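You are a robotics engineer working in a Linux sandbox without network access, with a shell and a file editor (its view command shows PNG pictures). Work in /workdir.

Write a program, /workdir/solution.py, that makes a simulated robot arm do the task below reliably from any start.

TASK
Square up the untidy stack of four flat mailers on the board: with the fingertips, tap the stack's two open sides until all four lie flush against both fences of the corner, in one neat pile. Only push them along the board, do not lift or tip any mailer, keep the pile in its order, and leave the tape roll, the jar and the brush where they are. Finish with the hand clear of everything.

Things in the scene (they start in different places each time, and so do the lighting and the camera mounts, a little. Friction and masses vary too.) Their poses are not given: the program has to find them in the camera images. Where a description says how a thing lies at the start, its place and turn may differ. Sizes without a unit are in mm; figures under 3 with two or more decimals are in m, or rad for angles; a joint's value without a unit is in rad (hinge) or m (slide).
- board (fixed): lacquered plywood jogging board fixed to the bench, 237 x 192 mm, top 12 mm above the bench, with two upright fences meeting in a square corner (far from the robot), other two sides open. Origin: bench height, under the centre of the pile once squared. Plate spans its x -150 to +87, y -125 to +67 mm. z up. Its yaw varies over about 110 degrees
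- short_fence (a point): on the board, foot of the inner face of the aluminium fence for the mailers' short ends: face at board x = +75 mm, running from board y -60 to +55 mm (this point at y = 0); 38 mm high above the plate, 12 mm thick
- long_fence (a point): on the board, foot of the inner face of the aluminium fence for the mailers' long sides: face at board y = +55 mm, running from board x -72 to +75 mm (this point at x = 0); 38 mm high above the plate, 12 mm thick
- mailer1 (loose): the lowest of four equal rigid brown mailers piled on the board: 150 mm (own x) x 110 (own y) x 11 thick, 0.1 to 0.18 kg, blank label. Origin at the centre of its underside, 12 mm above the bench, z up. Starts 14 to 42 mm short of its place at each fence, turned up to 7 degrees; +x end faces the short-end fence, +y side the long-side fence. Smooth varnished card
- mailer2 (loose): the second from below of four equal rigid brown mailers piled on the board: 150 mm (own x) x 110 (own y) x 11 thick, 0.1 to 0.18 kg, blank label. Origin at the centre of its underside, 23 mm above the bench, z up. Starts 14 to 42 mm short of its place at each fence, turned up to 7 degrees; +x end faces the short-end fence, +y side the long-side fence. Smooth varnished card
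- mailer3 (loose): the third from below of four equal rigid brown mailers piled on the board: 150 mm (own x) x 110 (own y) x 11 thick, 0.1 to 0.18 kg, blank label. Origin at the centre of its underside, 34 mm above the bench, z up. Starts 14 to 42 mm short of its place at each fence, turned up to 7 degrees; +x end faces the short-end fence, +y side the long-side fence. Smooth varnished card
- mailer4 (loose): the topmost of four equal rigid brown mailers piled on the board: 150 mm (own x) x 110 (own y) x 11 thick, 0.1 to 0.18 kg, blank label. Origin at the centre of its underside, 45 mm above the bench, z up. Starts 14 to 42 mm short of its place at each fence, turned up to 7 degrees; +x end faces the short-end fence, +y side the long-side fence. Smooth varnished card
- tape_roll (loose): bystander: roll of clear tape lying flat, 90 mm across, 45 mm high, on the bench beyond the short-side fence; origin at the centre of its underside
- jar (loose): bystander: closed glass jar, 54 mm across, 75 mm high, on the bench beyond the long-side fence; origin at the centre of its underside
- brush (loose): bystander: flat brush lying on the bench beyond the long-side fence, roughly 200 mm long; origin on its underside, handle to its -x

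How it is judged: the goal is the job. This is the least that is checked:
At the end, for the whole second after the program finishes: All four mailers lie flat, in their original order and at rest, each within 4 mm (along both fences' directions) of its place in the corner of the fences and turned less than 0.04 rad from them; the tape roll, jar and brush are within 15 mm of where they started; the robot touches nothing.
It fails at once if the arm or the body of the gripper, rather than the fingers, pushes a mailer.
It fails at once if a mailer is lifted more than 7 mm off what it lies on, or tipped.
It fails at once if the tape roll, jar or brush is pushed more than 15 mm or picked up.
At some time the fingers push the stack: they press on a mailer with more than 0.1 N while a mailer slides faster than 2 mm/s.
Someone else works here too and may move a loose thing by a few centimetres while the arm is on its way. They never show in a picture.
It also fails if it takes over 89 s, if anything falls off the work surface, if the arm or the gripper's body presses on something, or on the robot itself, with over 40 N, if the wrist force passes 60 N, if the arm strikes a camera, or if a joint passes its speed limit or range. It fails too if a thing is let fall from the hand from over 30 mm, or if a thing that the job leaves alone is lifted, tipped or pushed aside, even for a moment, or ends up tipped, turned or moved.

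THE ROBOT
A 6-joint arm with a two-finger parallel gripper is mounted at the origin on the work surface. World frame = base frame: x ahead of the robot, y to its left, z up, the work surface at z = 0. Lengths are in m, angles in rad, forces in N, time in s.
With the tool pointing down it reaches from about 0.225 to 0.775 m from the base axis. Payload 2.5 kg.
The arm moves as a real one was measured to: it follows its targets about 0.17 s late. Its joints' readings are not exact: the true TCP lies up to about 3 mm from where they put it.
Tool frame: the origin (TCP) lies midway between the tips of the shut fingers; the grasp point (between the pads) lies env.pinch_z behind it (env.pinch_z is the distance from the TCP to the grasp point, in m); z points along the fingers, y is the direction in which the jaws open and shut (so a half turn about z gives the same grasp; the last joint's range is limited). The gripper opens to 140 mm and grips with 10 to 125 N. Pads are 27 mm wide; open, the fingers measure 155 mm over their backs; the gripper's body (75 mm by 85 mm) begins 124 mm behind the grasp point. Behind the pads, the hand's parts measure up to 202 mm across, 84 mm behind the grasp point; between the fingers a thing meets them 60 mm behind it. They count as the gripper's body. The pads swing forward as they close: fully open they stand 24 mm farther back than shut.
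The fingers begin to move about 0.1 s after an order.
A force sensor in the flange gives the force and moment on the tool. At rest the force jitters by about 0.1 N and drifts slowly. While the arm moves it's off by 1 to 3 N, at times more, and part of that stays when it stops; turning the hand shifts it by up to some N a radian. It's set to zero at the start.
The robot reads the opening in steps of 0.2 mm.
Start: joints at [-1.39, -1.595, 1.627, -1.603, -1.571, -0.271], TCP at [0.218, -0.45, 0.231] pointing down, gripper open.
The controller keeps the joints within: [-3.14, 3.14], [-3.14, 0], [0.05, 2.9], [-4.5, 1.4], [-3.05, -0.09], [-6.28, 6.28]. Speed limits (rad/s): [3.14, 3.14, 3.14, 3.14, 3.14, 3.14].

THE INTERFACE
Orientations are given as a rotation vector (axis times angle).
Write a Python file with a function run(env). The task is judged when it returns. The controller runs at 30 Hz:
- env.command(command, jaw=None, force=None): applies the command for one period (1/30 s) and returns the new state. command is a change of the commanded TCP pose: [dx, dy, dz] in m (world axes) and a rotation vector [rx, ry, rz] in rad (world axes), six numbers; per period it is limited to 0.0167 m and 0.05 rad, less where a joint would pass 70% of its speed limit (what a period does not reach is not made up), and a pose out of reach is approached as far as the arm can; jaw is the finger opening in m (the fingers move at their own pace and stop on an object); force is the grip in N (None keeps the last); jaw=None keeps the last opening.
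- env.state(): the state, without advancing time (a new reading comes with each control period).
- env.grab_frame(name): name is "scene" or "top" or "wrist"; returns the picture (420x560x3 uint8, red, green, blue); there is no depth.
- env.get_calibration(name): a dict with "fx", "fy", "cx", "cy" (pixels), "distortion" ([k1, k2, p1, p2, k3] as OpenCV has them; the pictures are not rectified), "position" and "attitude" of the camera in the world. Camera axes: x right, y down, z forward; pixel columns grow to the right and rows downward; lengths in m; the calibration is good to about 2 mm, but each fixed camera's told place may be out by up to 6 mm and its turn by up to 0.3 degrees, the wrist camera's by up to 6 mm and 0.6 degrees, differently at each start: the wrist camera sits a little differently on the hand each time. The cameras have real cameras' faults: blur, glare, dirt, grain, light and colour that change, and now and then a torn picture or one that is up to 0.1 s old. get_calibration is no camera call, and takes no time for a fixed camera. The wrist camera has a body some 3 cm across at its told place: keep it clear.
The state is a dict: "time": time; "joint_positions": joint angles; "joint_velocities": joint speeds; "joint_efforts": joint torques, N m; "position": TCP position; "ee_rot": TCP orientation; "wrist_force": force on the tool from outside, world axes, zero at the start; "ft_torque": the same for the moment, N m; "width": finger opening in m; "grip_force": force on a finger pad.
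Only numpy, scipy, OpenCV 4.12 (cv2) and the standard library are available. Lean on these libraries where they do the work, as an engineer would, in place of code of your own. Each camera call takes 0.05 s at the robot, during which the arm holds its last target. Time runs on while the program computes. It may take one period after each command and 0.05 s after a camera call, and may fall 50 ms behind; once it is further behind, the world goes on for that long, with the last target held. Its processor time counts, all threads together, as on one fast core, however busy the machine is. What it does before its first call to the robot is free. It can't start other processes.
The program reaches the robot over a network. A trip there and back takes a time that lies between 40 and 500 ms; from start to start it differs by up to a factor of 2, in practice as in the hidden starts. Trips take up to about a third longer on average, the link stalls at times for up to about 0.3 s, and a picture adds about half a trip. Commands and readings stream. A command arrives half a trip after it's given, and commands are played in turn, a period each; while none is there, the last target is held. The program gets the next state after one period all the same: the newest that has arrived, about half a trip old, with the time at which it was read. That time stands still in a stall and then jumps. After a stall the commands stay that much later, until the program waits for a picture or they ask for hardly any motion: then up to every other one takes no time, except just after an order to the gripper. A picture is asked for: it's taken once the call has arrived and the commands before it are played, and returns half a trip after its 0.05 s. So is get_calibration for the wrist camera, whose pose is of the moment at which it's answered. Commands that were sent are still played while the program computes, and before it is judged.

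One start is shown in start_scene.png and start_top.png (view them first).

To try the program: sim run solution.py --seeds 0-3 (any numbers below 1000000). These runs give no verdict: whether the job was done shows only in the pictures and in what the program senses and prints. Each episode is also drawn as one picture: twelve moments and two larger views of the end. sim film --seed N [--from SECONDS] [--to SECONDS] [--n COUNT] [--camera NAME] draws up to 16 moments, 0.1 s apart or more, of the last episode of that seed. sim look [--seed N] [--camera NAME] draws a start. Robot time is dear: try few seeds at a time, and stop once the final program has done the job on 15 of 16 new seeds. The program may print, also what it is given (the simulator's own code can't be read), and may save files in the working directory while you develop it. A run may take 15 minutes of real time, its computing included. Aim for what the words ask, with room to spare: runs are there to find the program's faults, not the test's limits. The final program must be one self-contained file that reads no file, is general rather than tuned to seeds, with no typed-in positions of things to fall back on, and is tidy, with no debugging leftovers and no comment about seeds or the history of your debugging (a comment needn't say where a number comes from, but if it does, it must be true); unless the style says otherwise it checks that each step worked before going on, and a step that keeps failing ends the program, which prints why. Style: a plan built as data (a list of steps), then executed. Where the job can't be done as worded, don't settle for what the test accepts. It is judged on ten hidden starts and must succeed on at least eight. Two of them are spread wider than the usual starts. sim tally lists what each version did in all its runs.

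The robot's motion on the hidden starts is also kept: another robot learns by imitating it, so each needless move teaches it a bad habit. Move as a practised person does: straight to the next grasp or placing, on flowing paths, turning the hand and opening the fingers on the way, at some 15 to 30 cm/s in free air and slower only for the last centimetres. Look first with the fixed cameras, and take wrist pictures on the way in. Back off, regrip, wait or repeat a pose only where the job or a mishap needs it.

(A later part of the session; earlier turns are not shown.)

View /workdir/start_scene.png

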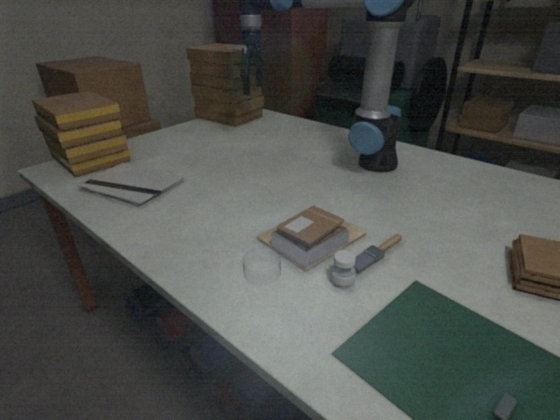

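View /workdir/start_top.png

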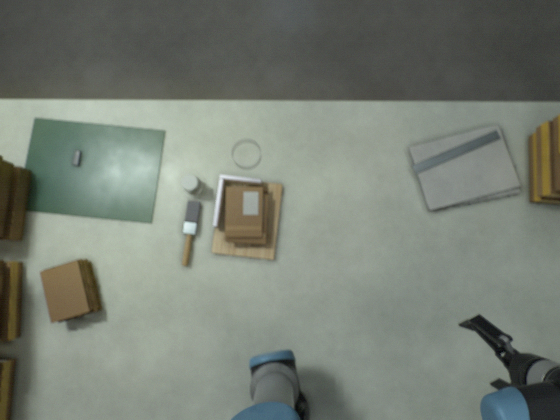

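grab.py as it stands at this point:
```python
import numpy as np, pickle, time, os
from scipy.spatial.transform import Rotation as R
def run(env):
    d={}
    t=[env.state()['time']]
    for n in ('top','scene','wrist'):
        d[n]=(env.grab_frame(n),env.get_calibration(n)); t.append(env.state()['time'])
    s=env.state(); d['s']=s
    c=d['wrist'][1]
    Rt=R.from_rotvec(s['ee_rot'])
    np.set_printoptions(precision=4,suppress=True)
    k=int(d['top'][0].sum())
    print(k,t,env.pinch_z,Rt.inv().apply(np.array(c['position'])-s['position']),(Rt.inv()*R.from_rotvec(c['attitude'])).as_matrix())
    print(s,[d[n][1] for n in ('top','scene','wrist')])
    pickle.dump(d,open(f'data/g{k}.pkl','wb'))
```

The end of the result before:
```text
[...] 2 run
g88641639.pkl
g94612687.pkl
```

```bash
cd /workdir; rm data/*; cat > grab.py <<'E'
import numpy as np, pickle
def run(env):
    d={}
    for n in ('top','scene'):
        d[n]=(env.grab_frame(n),env.get_calibration(n))
    k=int(d['top'][0].sum())
    print(k,env.state()['time'])
    pickle.dump(d,open(f'data/g{k}.pkl','wb'))
E
sim run grab.py --seeds 0-11 > g.txt; python3 - <<'E'
import re,os,pickle,cv2,numpy as np
t=open('g.txt').read()
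for s,k,tt in re.findall(r'seed (\d+):.*?printed:\s+(\d+) (\S+)',t,re.S):
    os.rename(f'data/g{k}.pkl',f'data/s{s}.pkl');print(s,tt)
I=[cv2.resize(pickle.load(open(f'data/s{s}.pkl','rb'))['top'][0][140:300,190:350,::-1],None,fx=3,fy=3,interpolation=cv2.INTER_CUBIC) for s in range(12)]
cv2.imwrite('m.png',np.vstack([np.hstack(I[k:k+4]) for k in (0,4,8)]))
E
```

View /workdir/m.png

```text
0 0.375
1 0.3333
2 0.4
3 0.3917
4 0.475
5 0.4917
6 0.3917
7 0.3917
8 0.3417
9 0.325
10 0.3333
11 0.3417
```

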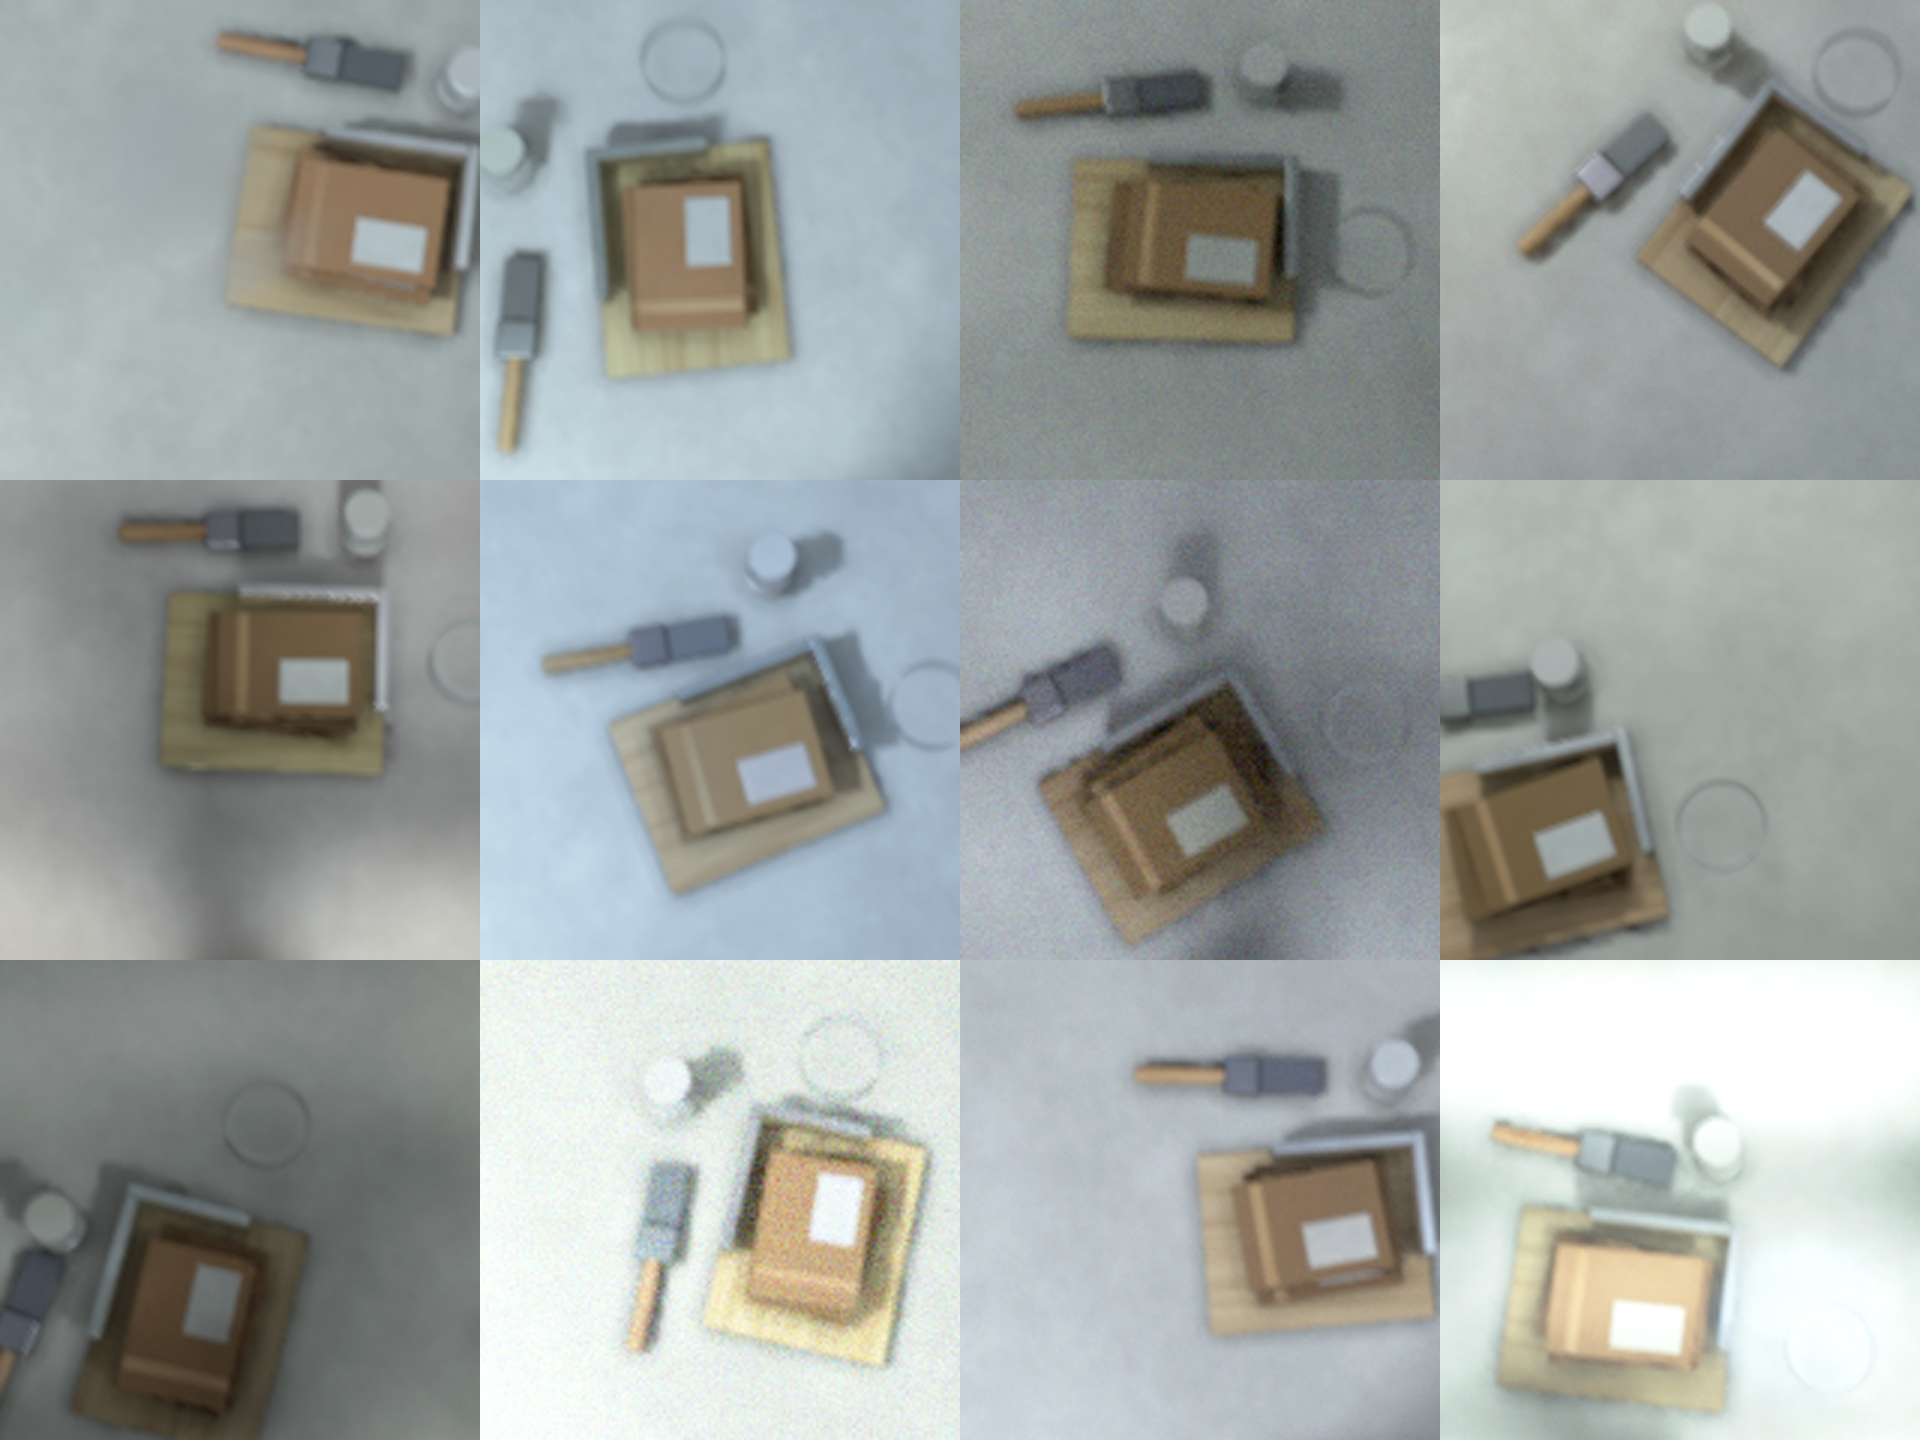

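```bash
cd /workdir; cat > vis.py <<'E'
import cv2
import numpy as np
from scipy.ndimage import gaussian_filter1d, map_coordinates
from scipy.optimize import least_squares
from scipy.spatial.transform import Rotation

PLATE_MIN = np.array([-0.150, -0.125])
PLATE_MAX = np.array([0.087, 0.067])
PLATE_TOP = 0.012
# Stretches of the plate's rim that no fence covers: two ends and the outward normal.
RIM = [((-0.150, -0.118), (-0.150, 0.060), (-1, 0)),
       ((-0.143, -0.125), (0.080, -0.125), (0, -1)),
       ((0.087, -0.118), (0.087, -0.075), (1, 0)),
       ((-0.143, 0.067), (-0.087, 0.067), (0, 1))]

def turn(yaw):
    c, s = np.cos(yaw), np.sin(yaw)
    return np.array([[c, -s, 0], [s, c, 0], [0, 0, 1]])

class Board:
    def __init__(self, x, y, yaw):
        self.pose = np.array([x, y, yaw])
        self.origin, self.yaw, self.axes = np.array([x, y, 0.0]), yaw, turn(yaw)
    def to_world(self, p):
        return np.asarray(p) @ self.axes.T + self.origin
    def from_world(self, p):
        return (np.asarray(p) - self.origin) @ self.axes

class View:
    def __init__(self, image, cal):
        self.image = image.astype(np.float32)
        self.cal = cal
        self.position = np.array(cal["position"])
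        self.axes = Rotation.from_rotvec(cal["attitude"]).as_matrix()
    def project(self, points):
        p = (points - self.position) @ self.axes
        c = self.cal
        depth = np.maximum(p[..., 2], 1e-3)
        x, y = p[..., 0] / depth, p[..., 1] / depth
        k1, k2, p1, p2, k3 = c["distortion"]
        r2 = x * x + y * y
        radial = 1 + r2 * (k1 + r2 * (k2 + r2 * k3))
        u = x * radial + 2 * p1 * x * y + p2 * (r2 + 2 * x * x)
        v = y * radial + 2 * p2 * x * y + p1 * (r2 + 2 * y * y)
        return (c["fx"] * u + c["cx"]).astype(np.float32), (c["fy"] * v + c["cy"]).astype(np.float32)
    def colours(self, points):
        u, v = self.project(points)
        return cv2.remap(self.image, u, v, cv2.INTER_LINEAR, borderValue=(np.nan,) * 3)

def grid(xs, ys, z):
    x, y = np.meshgrid(xs, ys)
    return np.dstack([x, y, np.full_like(x, z)])

def search_board(view):
    cell = 0.006
    points = grid(np.arange(0.10, 0.95, cell), np.arange(-0.65, 0.65, cell), PLATE_TOP)
    rgb = view.colours(points)
    warmth = np.log((rgb[..., 0] + 8) / (rgb[..., 2] + 8))
    warmth = np.nan_to_num(warmth - np.nanmedian(warmth))
    warm = np.clip((warmth - 0.08) / 0.15, 0, 1).astype(np.float32)
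    offsets = np.arange(-31, 32) * cell
    centre, half = (PLATE_MAX + PLATE_MIN) / 2, (PLATE_MAX - PLATE_MIN) / 2
    best = (-1, None)
    for yaw in np.radians(np.arange(-132, 45, 4)):
        local = (grid(offsets, offsets, 0) @ turn(yaw))[..., :2]
        outside = (np.abs(local) - half).max(axis=2)
        x, y = np.moveaxis(local + centre, 2, 0)
        fence = ((x > 0.075) & (y > -0.060)) | ((y > 0.055) & (x > -0.072))
        wood = (outside < 0) & ~fence
        band = wood & (outside > -0.035)
        around = (outside < 0.025) & ~wood
        kernel = (band / band.sum() - around / around.sum()).astype(np.float32)
        _, score, _, (col, row) = cv2.minMaxLoc(cv2.filter2D(warm, -1, kernel, borderType=cv2.BORDER_CONSTANT))
        if score > best[0]:
            best = (score, Board(*(points[row, col, :2] - turn(yaw)[:2, :2] @ centre), yaw))
    return best

def rim_points(view, board, reach):
    pixel = view.position[2] / view.cal["fx"]
    step = pixel / 3
    across = np.arange(-reach, reach + step, step)
    found = []
    for side, (a, b, normal) in enumerate(RIM):
        normal = np.array([*normal, 0.0])
        flank_seen = (board.from_world(view.position) - [*a, 0]) @ normal > 0
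        z = 0.0 if flank_seen else PLATE_TOP
        along = np.linspace([*a, z], [*b, z], int(np.hypot(*np.subtract(a, b)) / 0.002))
        rgb = view.colours(board.to_world(along[:, None] + across[:, None] * normal))
        seen = np.isfinite(rgb).all(axis=(1, 2))
        if seen.sum() < 5:
            continue
        rgb, along = rgb[seen], along[seen]
        bench = np.median(rgb[:, -len(across) // 5:], axis=(0, 1))
        warmth = rgb[..., 0] / bench[0] - rgb[..., 2] / bench[2]
        fall = -gaussian_filter1d(gaussian_filter1d(warmth, 1.5, axis=0), 3.5, axis=1, order=1, mode="nearest")
        peak = fall.argmax(axis=1)
        good = (peak > 1) & (peak < len(across) - 2) & (fall.max(axis=1) > 0.003)
        for p in board.to_world(along + across[peak, None] * normal)[good]:
            found.append([*p, side])
    return np.array(found).reshape(-1, 4)

def fit_board(view, board):
    pixel = view.position[2] / view.cal["fx"]
    for reach in (0.022, 0.012):
        found = rim_points(view, board, reach)
        side = found[:, 3].astype(int)
        anchor = np.array([r[0] for r in RIM])[side]
        normal = np.array([r[2] for r in RIM])[side]
        def misfit(p):
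            return ((Board(*p[:3]).from_world(found[:, :3])[:, :2] - anchor) * normal).sum(axis=1) - p[3]
        fit = least_squares(misfit, [*board.pose, 0], loss="cauchy", f_scale=pixel / 2 if reach < 0.02 else 0.004)
        board = Board(*fit.x[:3])
    ok = np.abs(fit.fun) < pixel
    return board, np.bincount(side[ok], minlength=4), fit.x[3], fit.fun[ok].std(), found
E
cat > t1.py <<'E'
from vis import *
import pickle,time
np.set_printoptions(precision=4,suppress=True)
I=[]
for s in range(12):
    d=pickle.load(open(f'data/s{s}.pkl','rb')); v=View(*d['top'])
    t=time.process_time(); sc,b=search_board(v); b2,n,g,sd,f=fit_board(v,b)
    print(s,round(sc,2),b.pose,b2.pose,n,round(g,4),round(sd,4),round(time.process_time()-t,3))
    P=grid(np.arange(-.2,.14,.001),np.arange(-.18,.12,.001),.012)
    im=np.nan_to_num(v.colours(b2.to_world(P))).astype(np.uint8)[...,::-1].copy()
    cv2.rectangle(im,(50,55),(287,247),(0,255,0))
    for p in b2.from_world(f[:,:3]): im[int(p[1]*1000+180.5),int(p[0]*1000+200.5)]=(0,0,255)
    I.append(im)
cv2.imwrite('m.png',np.vstack([np.hstack(I[k:k+4]) for k in (0,4,8)]))
E
python3 t1.py
```

View /workdir/m.png

```text
0 0.87 [ 0.6235 -0.1084 -1.6755] [ 0.6203 -0.1059 -1.7199] [ 89 111  21  27] -0.0004 0.0004 0.108
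1 0.91 [0.5974 0.1251 0.0698] [0.5932 0.1254 0.0797] [ 89 111  21  27] -0.0006 0.0004 0.098
2 0.92 [ 0.6101  0.0335 -1.5359] [ 0.6055  0.0323 -1.5727] [ 89 111  21  27] -0.0004 0.0006 0.103
3 0.9 [ 0.6285 -0.0271 -0.6283] [ 0.624  -0.0246 -0.6297] [ 89 111  21  27] -0.0005 0.0003 0.098
4 0.91 [ 0.6559 -0.0045 -1.6057] [ 0.6537 -0.0031 -1.5973] [ 89 111  21  27] -0.0012 0.0006 0.095
5 0.95 [ 0.5647  0.0037 -1.1868] [ 0.5633  0.0028 -1.2033] [ 89 111  21  27] -0.0006 0.0003 0.106
6 0.92 [ 0.5369  0.0452 -1.0472] [ 0.5362  0.0487 -1.0242] [ 89 111  21  27] -0.0006 0.0008 0.103
7 0.9 [ 0.4778  0.1905 -1.3265] [ 0.4762  0.1879 -1.3155] [ 89 111  21  27] -0.0006 0.0004 0.098
8 0.94 [ 0.4908  0.1038 -0.2094] [ 0.4893  0.1038 -0.2303] [ 89 111  21  27] -0.0004 0.0003 0.098
9 0.87 [ 0.5943 -0.0308 -0.2793] [ 0.5893 -0.0272 -0.246 ] [ 89 111  21  27] 0.0004 0.0009 0.104
10 0.93 [ 0.5581 -0.1083 -1.4661] [ 0.5565 -0.1096 -1.4656] [ 89 111  21  27] -0.0004 0.0003 0.103
11 0.68 [ 0.4915  0.1016 -1.6755] [ 0.4896  0.0958 -1.692 ] [ 89 111  21  27] -0.0006 0.0005 0.102
```

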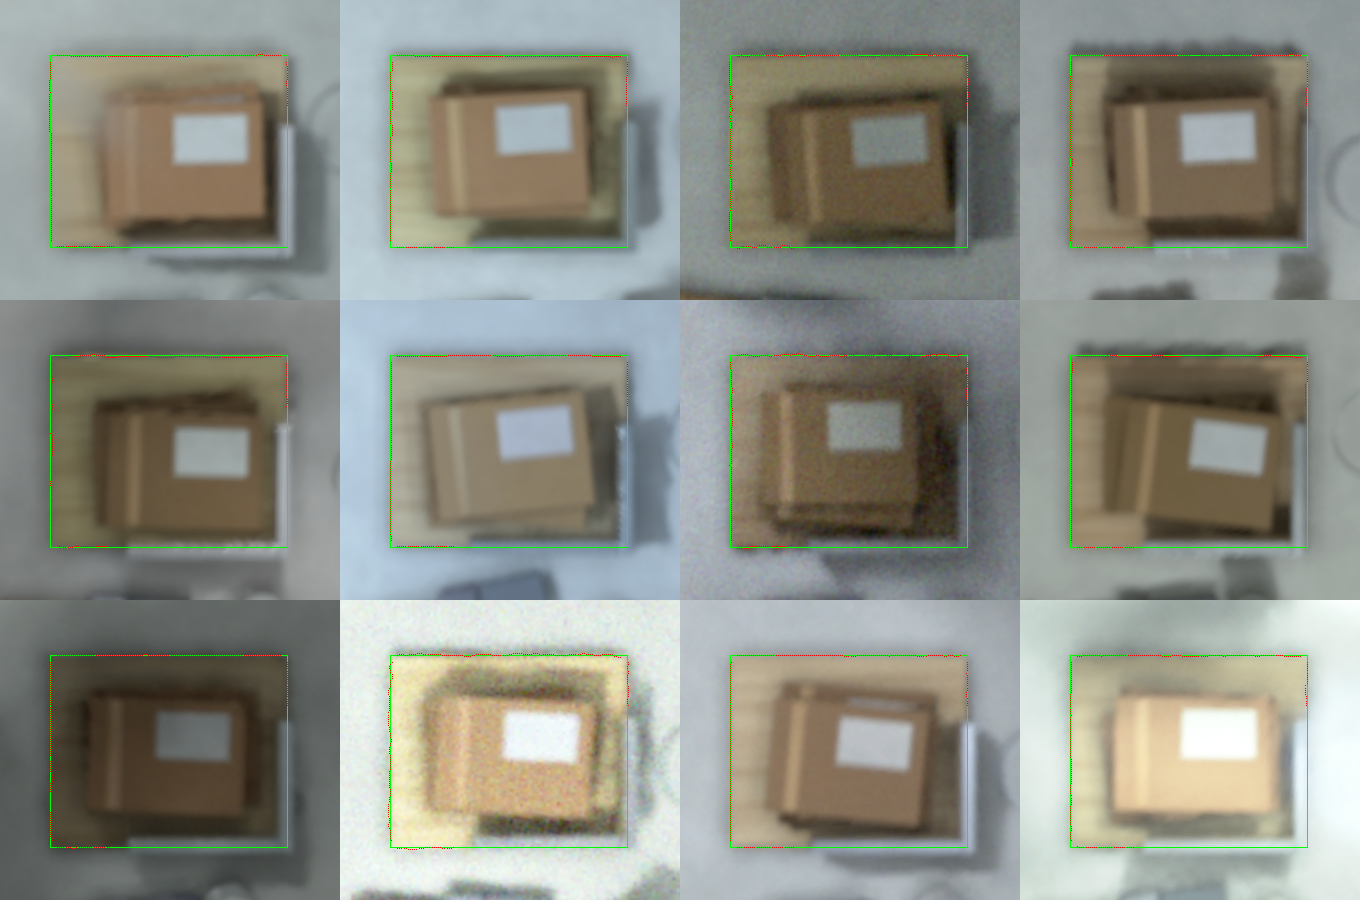

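```bash
cd /workdir; cat vis.py > probe.py; cat >> probe.py <<'E'
import pickle
DOWN=np.diag([1.,-1,-1])
def run(env):
    np.set_printoptions(precision=4,suppress=True)
    D={'log':[],'pics':[]}
    def pic(n):
        x=(env.grab_frame(n),env.get_calibration(n)); D['pics'].append((n,x,env.state())); return View(*x)
    v=pic('top'); b=fit_board(v,search_board(v)[1])[0]
    s=env.state(); M=Rotation.from_rotvec(s['ee_rot']).as_matrix()
    cur=np.array([*s['position'],np.arctan2(M[1,0],M[0,0])]); tag=['']
    def step(p):
        d=p-cur; cur[:]=p
        s=env.command([*d[:3],0,0,d[3]],jaw=0.05); D['log'].append((tag[0],p.copy(),s)); return s
    def go(p,yaw,T):
        a=cur.copy(); e=np.array([*b.to_world(p),b.yaw+yaw]); n=int(T*30)
        for i in range(1,n+1):
            u=i/n; step(a+(e-a)*(10*u**3-15*u**4+6*u**5))
    def hold(n): return np.mean([step(cur.copy())['wrist_force'] for _ in range(n)][-4:],axis=0)
    def push(k):
        f0=hold(12); d=b.axes[:,k]; tag[0]=f'push{k}'
        while True:
            gap=-(.075,.055)[k]-.0135-b.from_world(cur[:3])[k]
            s=step(cur+np.r_[d,0]*(0.04 if gap>.012 else .005)/30)
            if -(s['wrist_force']-f0)@d>14 or gap<-.015: break
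        hold(15); tag[0]=''
    go([-.15,-.028,.10],0,3); hold(12)
    v=pic('wrist'); r=fit_board(v,b); print(b.pose,r[0].pose,r[1:4]); D['btop']=b.pose; b=r[0]; D['b']=b.pose
    go([-.15,-.028,.015],0,1.2); hold(8); pic('wrist'); push(0); pic('wrist')
    go([-.11,-.028,.02],0,.5); go([-.11,-.028,.08],0,.6); go([0,-.135,.08],np.pi/2,1.8); hold(10); pic('wrist')
    go([0,-.135,.015],np.pi/2,1); push(1); pic('wrist')
    go([0,-.09,.02],np.pi/2,.5); go([0,-.12,.1],np.pi/2,.8); hold(10); pic('wrist'); pic('top'); pic('scene')
    pickle.dump(D,open('data/p%d.pkl'%int(D['btop'][0]*1000),'wb'))
E
sim run probe.py --seeds 0-1; ls data
```

```text
seed 0: ran (22.47 s, 0.12 s of it while the program computed)
  peaks (forces smoothed over 0.04 s; joint_speed as a share of its limit): {'wrist_N': 31.52, 'joint_speed': 0.55}
  printed:
    [ 0.6203 -0.1059 -1.7199] [ 0.6134 -0.1042 -1.7132] (array([89, 70,  0, 27]), np.float64(-0.00012653885705202076), np.float64(0.00014577550624663113))
seed 1: ran (24.33 s, 0.11 s of it while the program computed)
  peaks (forces smoothed over 0.04 s; joint_speed as a share of its limit): {'wrist_N': 33.94, 'joint_speed': 0.52}
  printed:
    [0.5932 0.1254 0.0797] [0.5913 0.1214 0.0909] (array([89, 71,  0, 27]), np.float64(-0.0004904726872015085), np.float64(0.00022266331520956806))
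seed 0 drawn, picture: /workdir/pics/film_16_0.png
seed 1 drawn, picture: /workdir/pics/film_16_1.png
2 run
p593.pkl
p620.pkl
s0.pkl
s1.pkl
s10.pkl
s11.pkl
s2.pkl
s3.pkl
s4.pkl
s5.pkl
s6.pkl
s7.pkl
s8.pkl
s9.pkl
```

```bash
cd /workdir; cat > t2.py <<'E'
from vis import *
import pickle
np.set_printoptions(precision=2,suppress=True,linewidth=200)
I=[]
for f in ('p620','p593'):
    D=pickle.load(open(f'data/{f}.pkl','rb')); b=Board(*D['b'])
    I+=[x[0][...,::-1] for n,x,s in D['pics'] if n=='wrist']
    for i,(t,p,s) in enumerate(D['log']):
        if t and i%4==0: print(t,s['time'],b.from_world(p[:3])*1e3,b.from_world(s['position'])*1e3,s['wrist_force']@b.axes,s['ft_torque']@b.axes,s['width'])
cv2.imwrite('m.png',np.vstack([np.hstack(I[k:k+3]) for k in (0,3,6,9)]))
E
python3 t2.py
```

View /workdir/m.png

View /workdir/pics/film_16_0.png

```text
push0 6.2 [-146.  -28.   15.] [-150.03  -28.03   14.96] [2.07 6.26 0.35] [ 0.21 -0.08  0.  ] 0.050096
push0 6.325 [-140.67  -28.     15.  ] [-149.44  -28.     14.97] [2.07 5.99 0.68] [ 0.2  -0.04  0.01] 0.050096
push0 6.4583 [-135.33  -28.     15.  ] [-145.92  -28.     14.98] [ 1.94  6.08 -0.15] [ 0.21 -0.06  0.  ] 0.050096
push0 6.5917 [-130.  -28.   15.] [-140.96  -28.     14.98] [ 1.89  5.95 -0.36] [ 0.21 -0.07  0.  ] 0.050096
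push0 6.7333 [-124.67  -28.     15.  ] [-135.38  -28.     14.99] [2.06 6.2  0.19] [ 0.19 -0.06  0.  ] 0.050096
push0 6.8583 [-119.33  -28.     15.  ] [-130.39  -28.     14.97] [1.86 6.2  0.35] [ 0.2  -0.07  0.  ] 0.050096
push0 7.0 [-114.  -28.   15.] [-124.79  -28.03   14.96] [1.57 5.99 0.05] [ 0.2  -0.08  0.  ] 0.050096
push0 7.1333 [-108.67  -28.     15.  ] [-119.36  -27.98   15.01] [1.56 5.67 0.62] [ 0.2  -0.07 -0.01] 0.050096
push0 7.2667 [-103.33  -28.     15.  ] [-114.32  -28.09   14.95] [-0.36  5.12  0.2 ] [-0.    0.51 -0.06] 0.050096
push0 7.3917 [-99.17 -28.    15.  ] [-109.35  -28.1    14.96] [-0.07  5.38  1.24] [-0.01  0.5  -0.06] 0.050096
push0 7.5167 [-98.5 -28.   15. ] [-104.32  -28.09   14.95] [-0.05  5.79  0.44] [-0.02  0.49 -0.06] 0.050096
push0 7.6583 [-97.83 -28.    15.  ] [-100.49  -28.1    14.97] [-0.85  5.2   0.65] [-0.14  0.77 -0.09] 0.050096
push0 7.8 [-97.17 -28.    15.  ] [-99.06 -28.13  14.96] [-1.86  5.48  0.77] [-0.16  0.98 -0.1 ] 0.050096
push0 7.925 [-96.5 -28.   15. ] [-98.44 -28.17  14.92] [-1.85  5.27  1.08] [-0.15  0.99 -0.1 ] 0.050096
push0 8.0583 [-95.83 -28.    15.  ] [-97.89 -28.2   14.93] [-2.81  4.99  1.1 ] [-0.33  1.36 -0.15] 0.050096
push0 8.2 [-95.17 -28.    15.  ] [-97.18 -28.2   14.94] [-2.68  4.7   1.43] [-0.35  1.36 -0.14] 0.050096
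push0 8.325 [-94.5 -28.   15. ] [-96.56 -28.24  14.93] [-1.97  4.62  1.75] [-0.37  1.35 -0.14] 0.050096
push0 8.4667 [-93.83 -28.    15.  ] [-95.85 -28.2   14.96] [-2.43  4.3   1.71] [-0.36  1.35 -0.15] 0.050096
push0 8.6083 [-93.17 -28.    15.  ] [-95.14 -28.21  14.94] [-2.28  4.54  1.37] [-0.37  1.36 -0.14] 0.050096
push0 8.7333 [-92.5 -28.   15. ] [-94.51 -28.19  14.95] [-2.66  4.9   1.69] [-0.37  1.37 -0.14] 0.050096
push0 8.8583 [-91.83 -28.    15.  ] [-93.89 -28.17  14.97] [-2.56  4.52  1.18] [-0.35  1.37 -0.14] 0.050096
push0 8.9917 [-91.17 -28.    15.  ] [-93.23 -28.22  14.94] [-2.38  4.44  1.87] [-0.36  1.37 -0.15] 0.050096
push0 9.1333 [-90.5 -28.   15. ] [-92.54 -28.15  14.98] [-3.11  4.8   1.42] [-0.23  1.59 -0.11] 0.050096
push0 9.2667 [-89.83 -28.    15.  ] [-92.17 -28.14  14.93] [-5.03  5.89  1.23] [ 0.02  2.22 -0.03] 0.050096
push0 9.3917 [-89.17 -28.    15.  ] [-91.81 -28.05  14.97] [-7.16  6.21  0.81] [0.29 2.9  0.05] 0.050096
push0 9.5417 [-88.5 -28.   15. ] [-91.47 -27.99  14.98] [-9.43  7.65 -0.11] [0.64 3.72 0.14] 0.050096
push0 9.6583 [-87.83 -28.    15.  ] [-91.22 -27.91  15.01] [-10.81   8.42  -0.11] [0.9  4.34 0.2 ] 0.050096
push0 9.8 [-87.5 -28.   15. ] [-90.92 -27.84  15.02] [-13.4    9.38  -0.72] [1.25 5.08 0.29] 0.050096
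push0 9.9083 [-87.5 -28.   15. ] [-90.66 -27.77  15.02] [-14.99  10.15  -0.96] [1.54 5.72 0.36] 0.050096
push0 10.0583 [-87.5 -28.   15. ] [-90.49 -27.68  15.04] [-16.64  11.11  -1.04] [1.75 6.15 0.41] 0.050096
push0 10.2 [-87.5 -28.   15. ] [-90.44 -27.69  15.02] [-16.46  10.9   -1.07] [1.77 6.23 0.4 ] 0.050096
push1 15.575 [  -0.   -129.67   15.  ] [  -0.03 -135.04   14.99] [ 4.53 -9.63  0.44] [-0.34 -0.16  0.07] 0.050096
push1 15.7167 [  -0.   -124.33   15.  ] [  -0.05 -134.     14.98] [ 4.02 -9.48  0.43] [-0.37 -0.15  0.08] 0.050096
push1 15.8667 [  -0. -119.   15.] [   0.02 -129.43   14.97] [ 3.64 -9.83 -0.24] [-0.35 -0.16  0.08] 0.050096
push1 16.0 [  -0.   -113.67   15.  ] [  -0.01 -124.3    15.  ] [ 4.12 -9.88  0.42] [-0.35 -0.16  0.08] 0.050096
push1 16.125 [  -0.   -108.33   15.  ] [  -0.02 -119.36   15.01] [ 4.14 -9.62 -0.44] [-0.35 -0.15  0.07] 0.050096
push1 16.25 [  -0. -103.   15.] [  -0.02 -114.4    14.99] [ 4.66 -9.56  0.09] [-0.35 -0.15  0.08] 0.050096
push1 16.4 [ -0.   -97.67  15.  ] [  -0.   -108.4    14.99] [  4.86 -10.54  -0.02] [-0.35 -0.15  0.07] 0.050096
push1 16.525 [ -0.   -92.33  15.  ] [  -0.04 -103.51   14.95] [  3.13 -11.8    1.  ] [-0.93  0.06  0.15] 0.050096
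push1 16.6667 [ -0. -87.  15.] [ -0.13 -99.38  14.96] [  2.97 -13.13   3.03] [-1.27  0.23  0.18] 0.050096
push1 16.8 [ -0.   -81.67  15.  ] [ -0.15 -94.78  14.97] [  2.97 -13.14   3.13] [-1.44  0.27  0.2 ] 0.050096
push1 16.925 [ -0.   -79.83  15.  ] [ -0.19 -89.95  14.96] [  2.91 -13.2    3.22] [-1.54  0.43  0.21] 0.050096
push1 17.0667 [ -0.   -79.17  15.  ] [ -0.2  -84.34  15.  ] [  3.25 -13.41   3.76] [-1.56  0.43  0.22] 0.050096
push1 17.1917 [ -0.  -78.5  15. ] [ -0.26 -81.41  14.95] [  2.54 -14.48   4.49] [-1.82  0.54  0.25] 0.050096
push1 17.3083 [ -0.   -77.83  15.  ] [ -0.26 -80.15  14.98] [  2.64 -15.1    4.34] [-1.85  0.54  0.25] 0.050096
push1 17.4667 [ -0.   -77.17  15.  ] [ -0.28 -79.31  14.97] [  2.73 -16.85   6.06] [-2.55  0.69  0.31] 0.050096
push1 17.6 [ -0.  -76.5  15. ] [ -0.43 -78.75  14.86] [  1.93 -17.34   4.41] [-2.67  0.89  0.34] 0.050096
push1 17.725 [ -0.   -75.83  15.  ] [ -0.54 -78.27  14.8 ] [  0.83 -18.94   5.23] [-3.01  1.17  0.38] 0.050096
push1 17.8667 [ -0.   -75.17  15.  ] [ -0.68 -77.56  14.75] [ -0.06 -17.73   5.15] [-2.84  1.45  0.38] 0.050096
push1 17.9917 [ -0.  -74.5  15. ] [ -0.75 -77.11  14.74] [ -0.51 -21.45   8.49] [-4.02  1.63  0.49] 0.050096
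push1 18.1333 [ -0.   -74.17  15.  ] [ -0.78 -76.78  14.74] [ -0.59 -26.25  12.61] [-5.56  1.79  0.63] 0.050096
push1 18.2667 [ -0.   -74.17  15.  ] [ -0.82 -76.48  14.67] [ -0.58 -30.74  15.66] [-7.03  1.9   0.75] 0.050096
push1 18.375 [ -0.   -74.17  15.  ] [ -0.84 -76.35  14.63] [ -0.56 -33.32  18.09] [-7.86  1.97  0.82] 0.050096
push1 18.5333 [ -0.   -74.17  15.  ] [ -0.84 -76.28  14.64] [ -0.33 -34.27  18.88] [-8.22  1.98  0.86] 0.050096
push0 6.3583 [-146.  -28.   15.] [-150.01  -27.99   14.98] [3.52 8.16 0.42] [ 0.03 -0.02  0.15] 0.050096
push0 6.5 [-140.67  -28.     15.  ] [-149.59  -27.91   14.98] [3.23 7.76 0.26] [0.03 0.03 0.15] 0.050096
push0 6.6333 [-135.33  -28.     15.  ] [-146.17  -27.99   14.99] [3.59 8.03 0.26] [ 0.03 -0.    0.16] 0.050096
push0 6.7667 [-130.  -28.   15.] [-141.28  -28.     15.  ] [3.17 7.76 0.38] [ 0.03 -0.01  0.14] 0.050096
push0 6.8667 [-124.67  -28.     15.  ] [-137.37  -27.99   15.  ] [ 3.86  8.59 -0.16] [ 0.03 -0.    0.15] 0.050096
push0 7.025 [-119.33  -28.     15.  ] [-131.08  -27.99   15.  ] [3.13 8.03 0.21] [ 0.03 -0.    0.14] 0.050096
push0 7.1667 [-114.  -28.   15.] [-125.4   -28.02   15.  ] [ 2.92  8.67 -0.31] [ 0.04 -0.01  0.15] 0.050096
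push0 7.3 [-108.67  -28.     15.  ] [-120.14  -28.03   15.  ] [ 1.95  7.25 -0.01] [-0.05  0.3   0.11] 0.050096
push0 7.425 [-103.33  -28.     15.  ] [-115.25  -28.04   14.95] [0.99 7.65 0.91] [-0.12  0.62  0.08] 0.050096
push0 7.5583 [-99.17 -28.    15.  ] [-109.92  -28.02   14.96] [1.12 7.46 0.79] [-0.12  0.62  0.08] 0.050096
push0 7.6833 [-98.5 -28.   15. ] [-104.94  -28.01   14.93] [1.35 7.2  1.4 ] [0.   0.64 0.13] 0.050096
push0 7.8167 [-97.83 -28.    15.  ] [-100.8   -28.     14.97] [1.08 8.17 2.66] [-0.    0.64  0.13] 0.050096
push0 7.9667 [-97.17 -28.    15.  ] [-99.02 -27.98  14.98] [1.59 7.85 2.25] [0.01 0.71 0.12] 0.050096
push0 8.0917 [-96.5 -28.   15. ] [-98.25 -27.98  14.95] [1.11 7.98 2.37] [0.01 0.71 0.13] 0.050096
push0 8.2083 [-95.83 -28.    15.  ] [-97.62 -27.99  14.98] [1.1  8.33 1.86] [0.01 0.71 0.13] 0.050096
push0 8.3667 [-95.17 -28.    15.  ] [-96.83 -28.    14.96] [0.75 7.97 2.44] [0.01 0.71 0.12] 0.050096
push0 8.4917 [-94.5 -28.   15. ] [-96.19 -27.99  14.99] [1.28 8.23 1.92] [0.   0.73 0.13] 0.050096
push0 8.6333 [-93.83 -28.    15.  ] [-95.5  -27.97  14.97] [0.76 8.32 2.23] [0.01 0.71 0.13] 0.050096
push0 8.7667 [-93.17 -28.    15.  ] [-94.81 -27.98  14.98] [1.21 7.99 2.12] [0.02 0.71 0.14] 0.050096
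push0 8.9 [-92.5 -28.   15. ] [-94.13 -28.01  15.  ] [0.85 8.18 2.22] [0.01 0.72 0.13] 0.050096
push0 9.0333 [-91.83 -28.    15.  ] [-93.48 -27.99  14.99] [1.17 7.85 1.83] [0.01 0.72 0.13] 0.050096
push0 9.1667 [-91.17 -28.    15.  ] [-92.84 -27.99  14.96] [-0.27  7.83  2.65] [0.03 1.07 0.12] 0.050096
push0 9.3 [-90.5 -28.   15. ] [-92.57 -27.95  14.91] [-5.29  8.55  7.71] [0.11 2.78 0.12] 0.050096
push0 9.4333 [-89.83 -28.    15.  ] [-92.07 -27.88  14.9 ] [-5.65  9.06  7.5 ] [0.28 2.88 0.12] 0.050096
push0 9.5583 [-89.17 -28.    15.  ] [-91.41 -27.87  14.9 ] [-5.44  9.22  7.83] [0.33 2.89 0.13] 0.050096
push0 9.7 [-88.5 -28.   15. ] [-90.68 -27.82  14.92] [-5.12  9.26  7.4 ] [0.34 2.74 0.14] 0.050096
push0 9.8333 [-87.83 -28.    15.  ] [-90.04 -27.83  14.89] [-5.56  9.25  7.6 ] [0.37 2.82 0.13] 0.050096
push0 9.9583 [-87.17 -28.    15.  ] [-89.41 -27.8   14.89] [-5.9   9.21  7.41] [0.37 2.83 0.13] 0.050096
push0 10.0917 [-86.5 -28.   15. ] [-88.73 -27.8   14.9 ] [-5.38  9.33  7.38] [0.4  2.83 0.14] 0.050096
push0 10.2333 [-85.83 -28.    15.  ] [-88.02 -27.83  14.88] [-5.51  9.1   7.67] [0.4  2.84 0.14] 0.050096
push0 10.3667 [-85.17 -28.    15.  ] [-87.34 -27.81  14.92] [-5.57  9.17  7.39] [0.41 2.85 0.15] 0.050096
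push0 10.4917 [-84.5 -28.   15. ] [-86.73 -27.82  14.91] [-5.44  9.34  7.43] [0.41 2.84 0.15] 0.050096
push0 10.625 [-83.83 -28.    15.  ] [-86.06 -27.8   14.89] [-5.19  9.29  7.11] [0.41 2.85 0.14] 0.050096
push0 10.7667 [-83.17 -28.    15.  ] [-85.75 -27.83  14.85] [-12.13   9.05  13.17] [0.41 4.96 0.17] 0.050096
push0 10.9 [-83.17 -28.    15.  ] [-85.5  -27.78  14.81] [-17.37   9.3   18.21] [0.49 6.7  0.21] 0.050096
push0 11.0333 [-83.17 -28.    15.  ] [-85.23 -27.71  14.8 ] [-20.75  10.05  20.85] [0.69 7.72 0.27] 0.050096
push0 11.1667 [-83.17 -28.    15.  ] [-85.18 -27.69  14.82] [-21.72   9.6   21.53] [0.69 8.1  0.3 ] 0.050096
push1 16.625 [   0.   -132.33   15.  ] [  -0.02 -134.97   15.1 ] [-5.23 14.28  0.29] [0.06 0.03 0.15] 0.050096
push1 16.7583 [   0. -127.   15.] [  -0.01 -134.74   15.01] [-5.33 13.86  0.32] [0.02 0.03 0.15] 0.050096
push1 16.8917 [   0.   -121.67   15.  ] [   0.   -131.98   15.  ] [-4.74 13.85  0.08] [0.04 0.04 0.15] 0.050096
push1 17.025 [   0.   -116.33   15.  ] [   0.   -127.37   15.01] [-5.23 13.82  0.29] [0.06 0.03 0.15] 0.050096
push1 17.15 [   0. -111.   15.] [  -0.03 -122.59   14.97] [-4.66 14.56 -0.17] [0.06 0.04 0.16] 0.050096
push1 17.2917 [   0.   -105.67   15.  ] [  -0.02 -117.     14.98] [-4.98 13.38 -0.23] [0.06 0.04 0.16] 0.050096
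push1 17.425 [   0.   -100.33   15.  ] [  -0.03 -111.88   14.97] [-6.16  9.96 -0.41] [-1.12  0.32  0.25] 0.050096
push1 17.5167 [  0. -95.  15.] [  -0.07 -108.58   14.98] [-5.42 11.96 -0.11] [-0.58  0.28  0.22] 0.050096
push1 17.6917 [  0.   -89.67  15.  ] [  -0.07 -101.71   14.98] [-5.59 12.88 -0.2 ] [-0.52  0.28  0.21] 0.050096
push1 17.8167 [  0.   -84.33  15.  ] [ -0.07 -97.13  15.01] [-5.81 12.15 -0.39] [-0.56  0.26  0.22] 0.050096
push1 17.95 [  0.   -80.17  15.  ] [ -0.13 -92.04  14.97] [-6.5  10.29  0.1 ] [-1.17  0.45  0.28] 0.050096
push1 18.0917 [  0.  -79.5  15. ] [ -0.12 -86.57  15.  ] [-5.8   9.67  0.38] [-1.17  0.47  0.27] 0.050096
push1 18.225 [  0.   -78.83  15.  ] [ -0.14 -82.4   15.01] [-7.26  7.88  0.87] [-1.81  0.66  0.34] 0.050096
push1 18.3583 [  0.   -78.17  15.  ] [ -0.21 -80.8   14.98] [-7.26  8.4   0.62] [-1.72  0.73  0.34] 0.050096
push1 18.4667 [  0.  -77.5  15. ] [ -0.2  -80.07  15.  ] [-7.46  8.14  1.02] [-1.74  0.74  0.33] 0.050096
push1 18.625 [  0.   -76.83  15.  ] [ -0.23 -79.22  14.96] [-7.45  8.03  0.41] [-1.76  0.74  0.33] 0.050096
push1 18.7583 [  0.   -76.17  15.  ] [ -0.21 -78.55  14.99] [-7.17  7.93  0.66] [-1.75  0.74  0.34] 0.050096
push1 18.8917 [  0.  -75.5  15. ] [ -0.2  -77.91  15.  ] [-7.33  8.04  0.71] [-1.74  0.75  0.33] 0.050096
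push1 19.025 [  0.   -74.83  15.  ] [ -0.2  -77.21  15.  ] [-7.42  8.    0.88] [-1.76  0.75  0.33] 0.050096
push1 19.1583 [  0.   -74.17  15.  ] [ -0.2  -76.52  14.99] [-7.48  7.84  0.53] [-1.74  0.74  0.35] 0.050096
push1 19.2917 [  0.  -73.5  15. ] [ -0.22 -75.85  14.99] [-6.9   8.14  0.3 ] [-1.75  0.74  0.33] 0.050096
push1 19.4167 [  0.   -72.83  15.  ] [ -0.2  -75.31  15.  ] [-6.52  7.02  0.01] [-2.08  0.61  0.36] 0.050096
push1 19.55 [  0.   -72.17  15.  ] [ -0.01 -74.97  15.05] [-4.73  4.53 -1.44] [-2.88 -0.04  0.4 ] 0.050096
push1 19.6833 [  0.  -71.5  15. ] [  0.02 -74.79  15.06] [-5.03  0.97 -1.91] [-3.92 -0.09  0.49] 0.050096
push1 19.825 [  0.   -71.33  15.  ] [  0.07 -74.63  15.09] [-4.71 -2.82 -2.12] [-5.09 -0.09  0.59] 0.049894
push1 19.9583 [  0.   -71.33  15.  ] [  0.05 -74.51  15.15] [-4.92 -6.   -2.24] [-6.15 -0.08  0.68] 0.049894
push1 20.0917 [  0.   -71.33  15.  ] [  0.05 -74.46  15.14] [-4.67 -7.23 -2.59] [-6.52 -0.07  0.71] 0.049894
push1 20.225 [  0.   -71.33  15.  ] [  0.07 -74.46  15.18] [-4.72 -7.33 -2.2 ] [-6.6  -0.07  0.72] 0.049894
```

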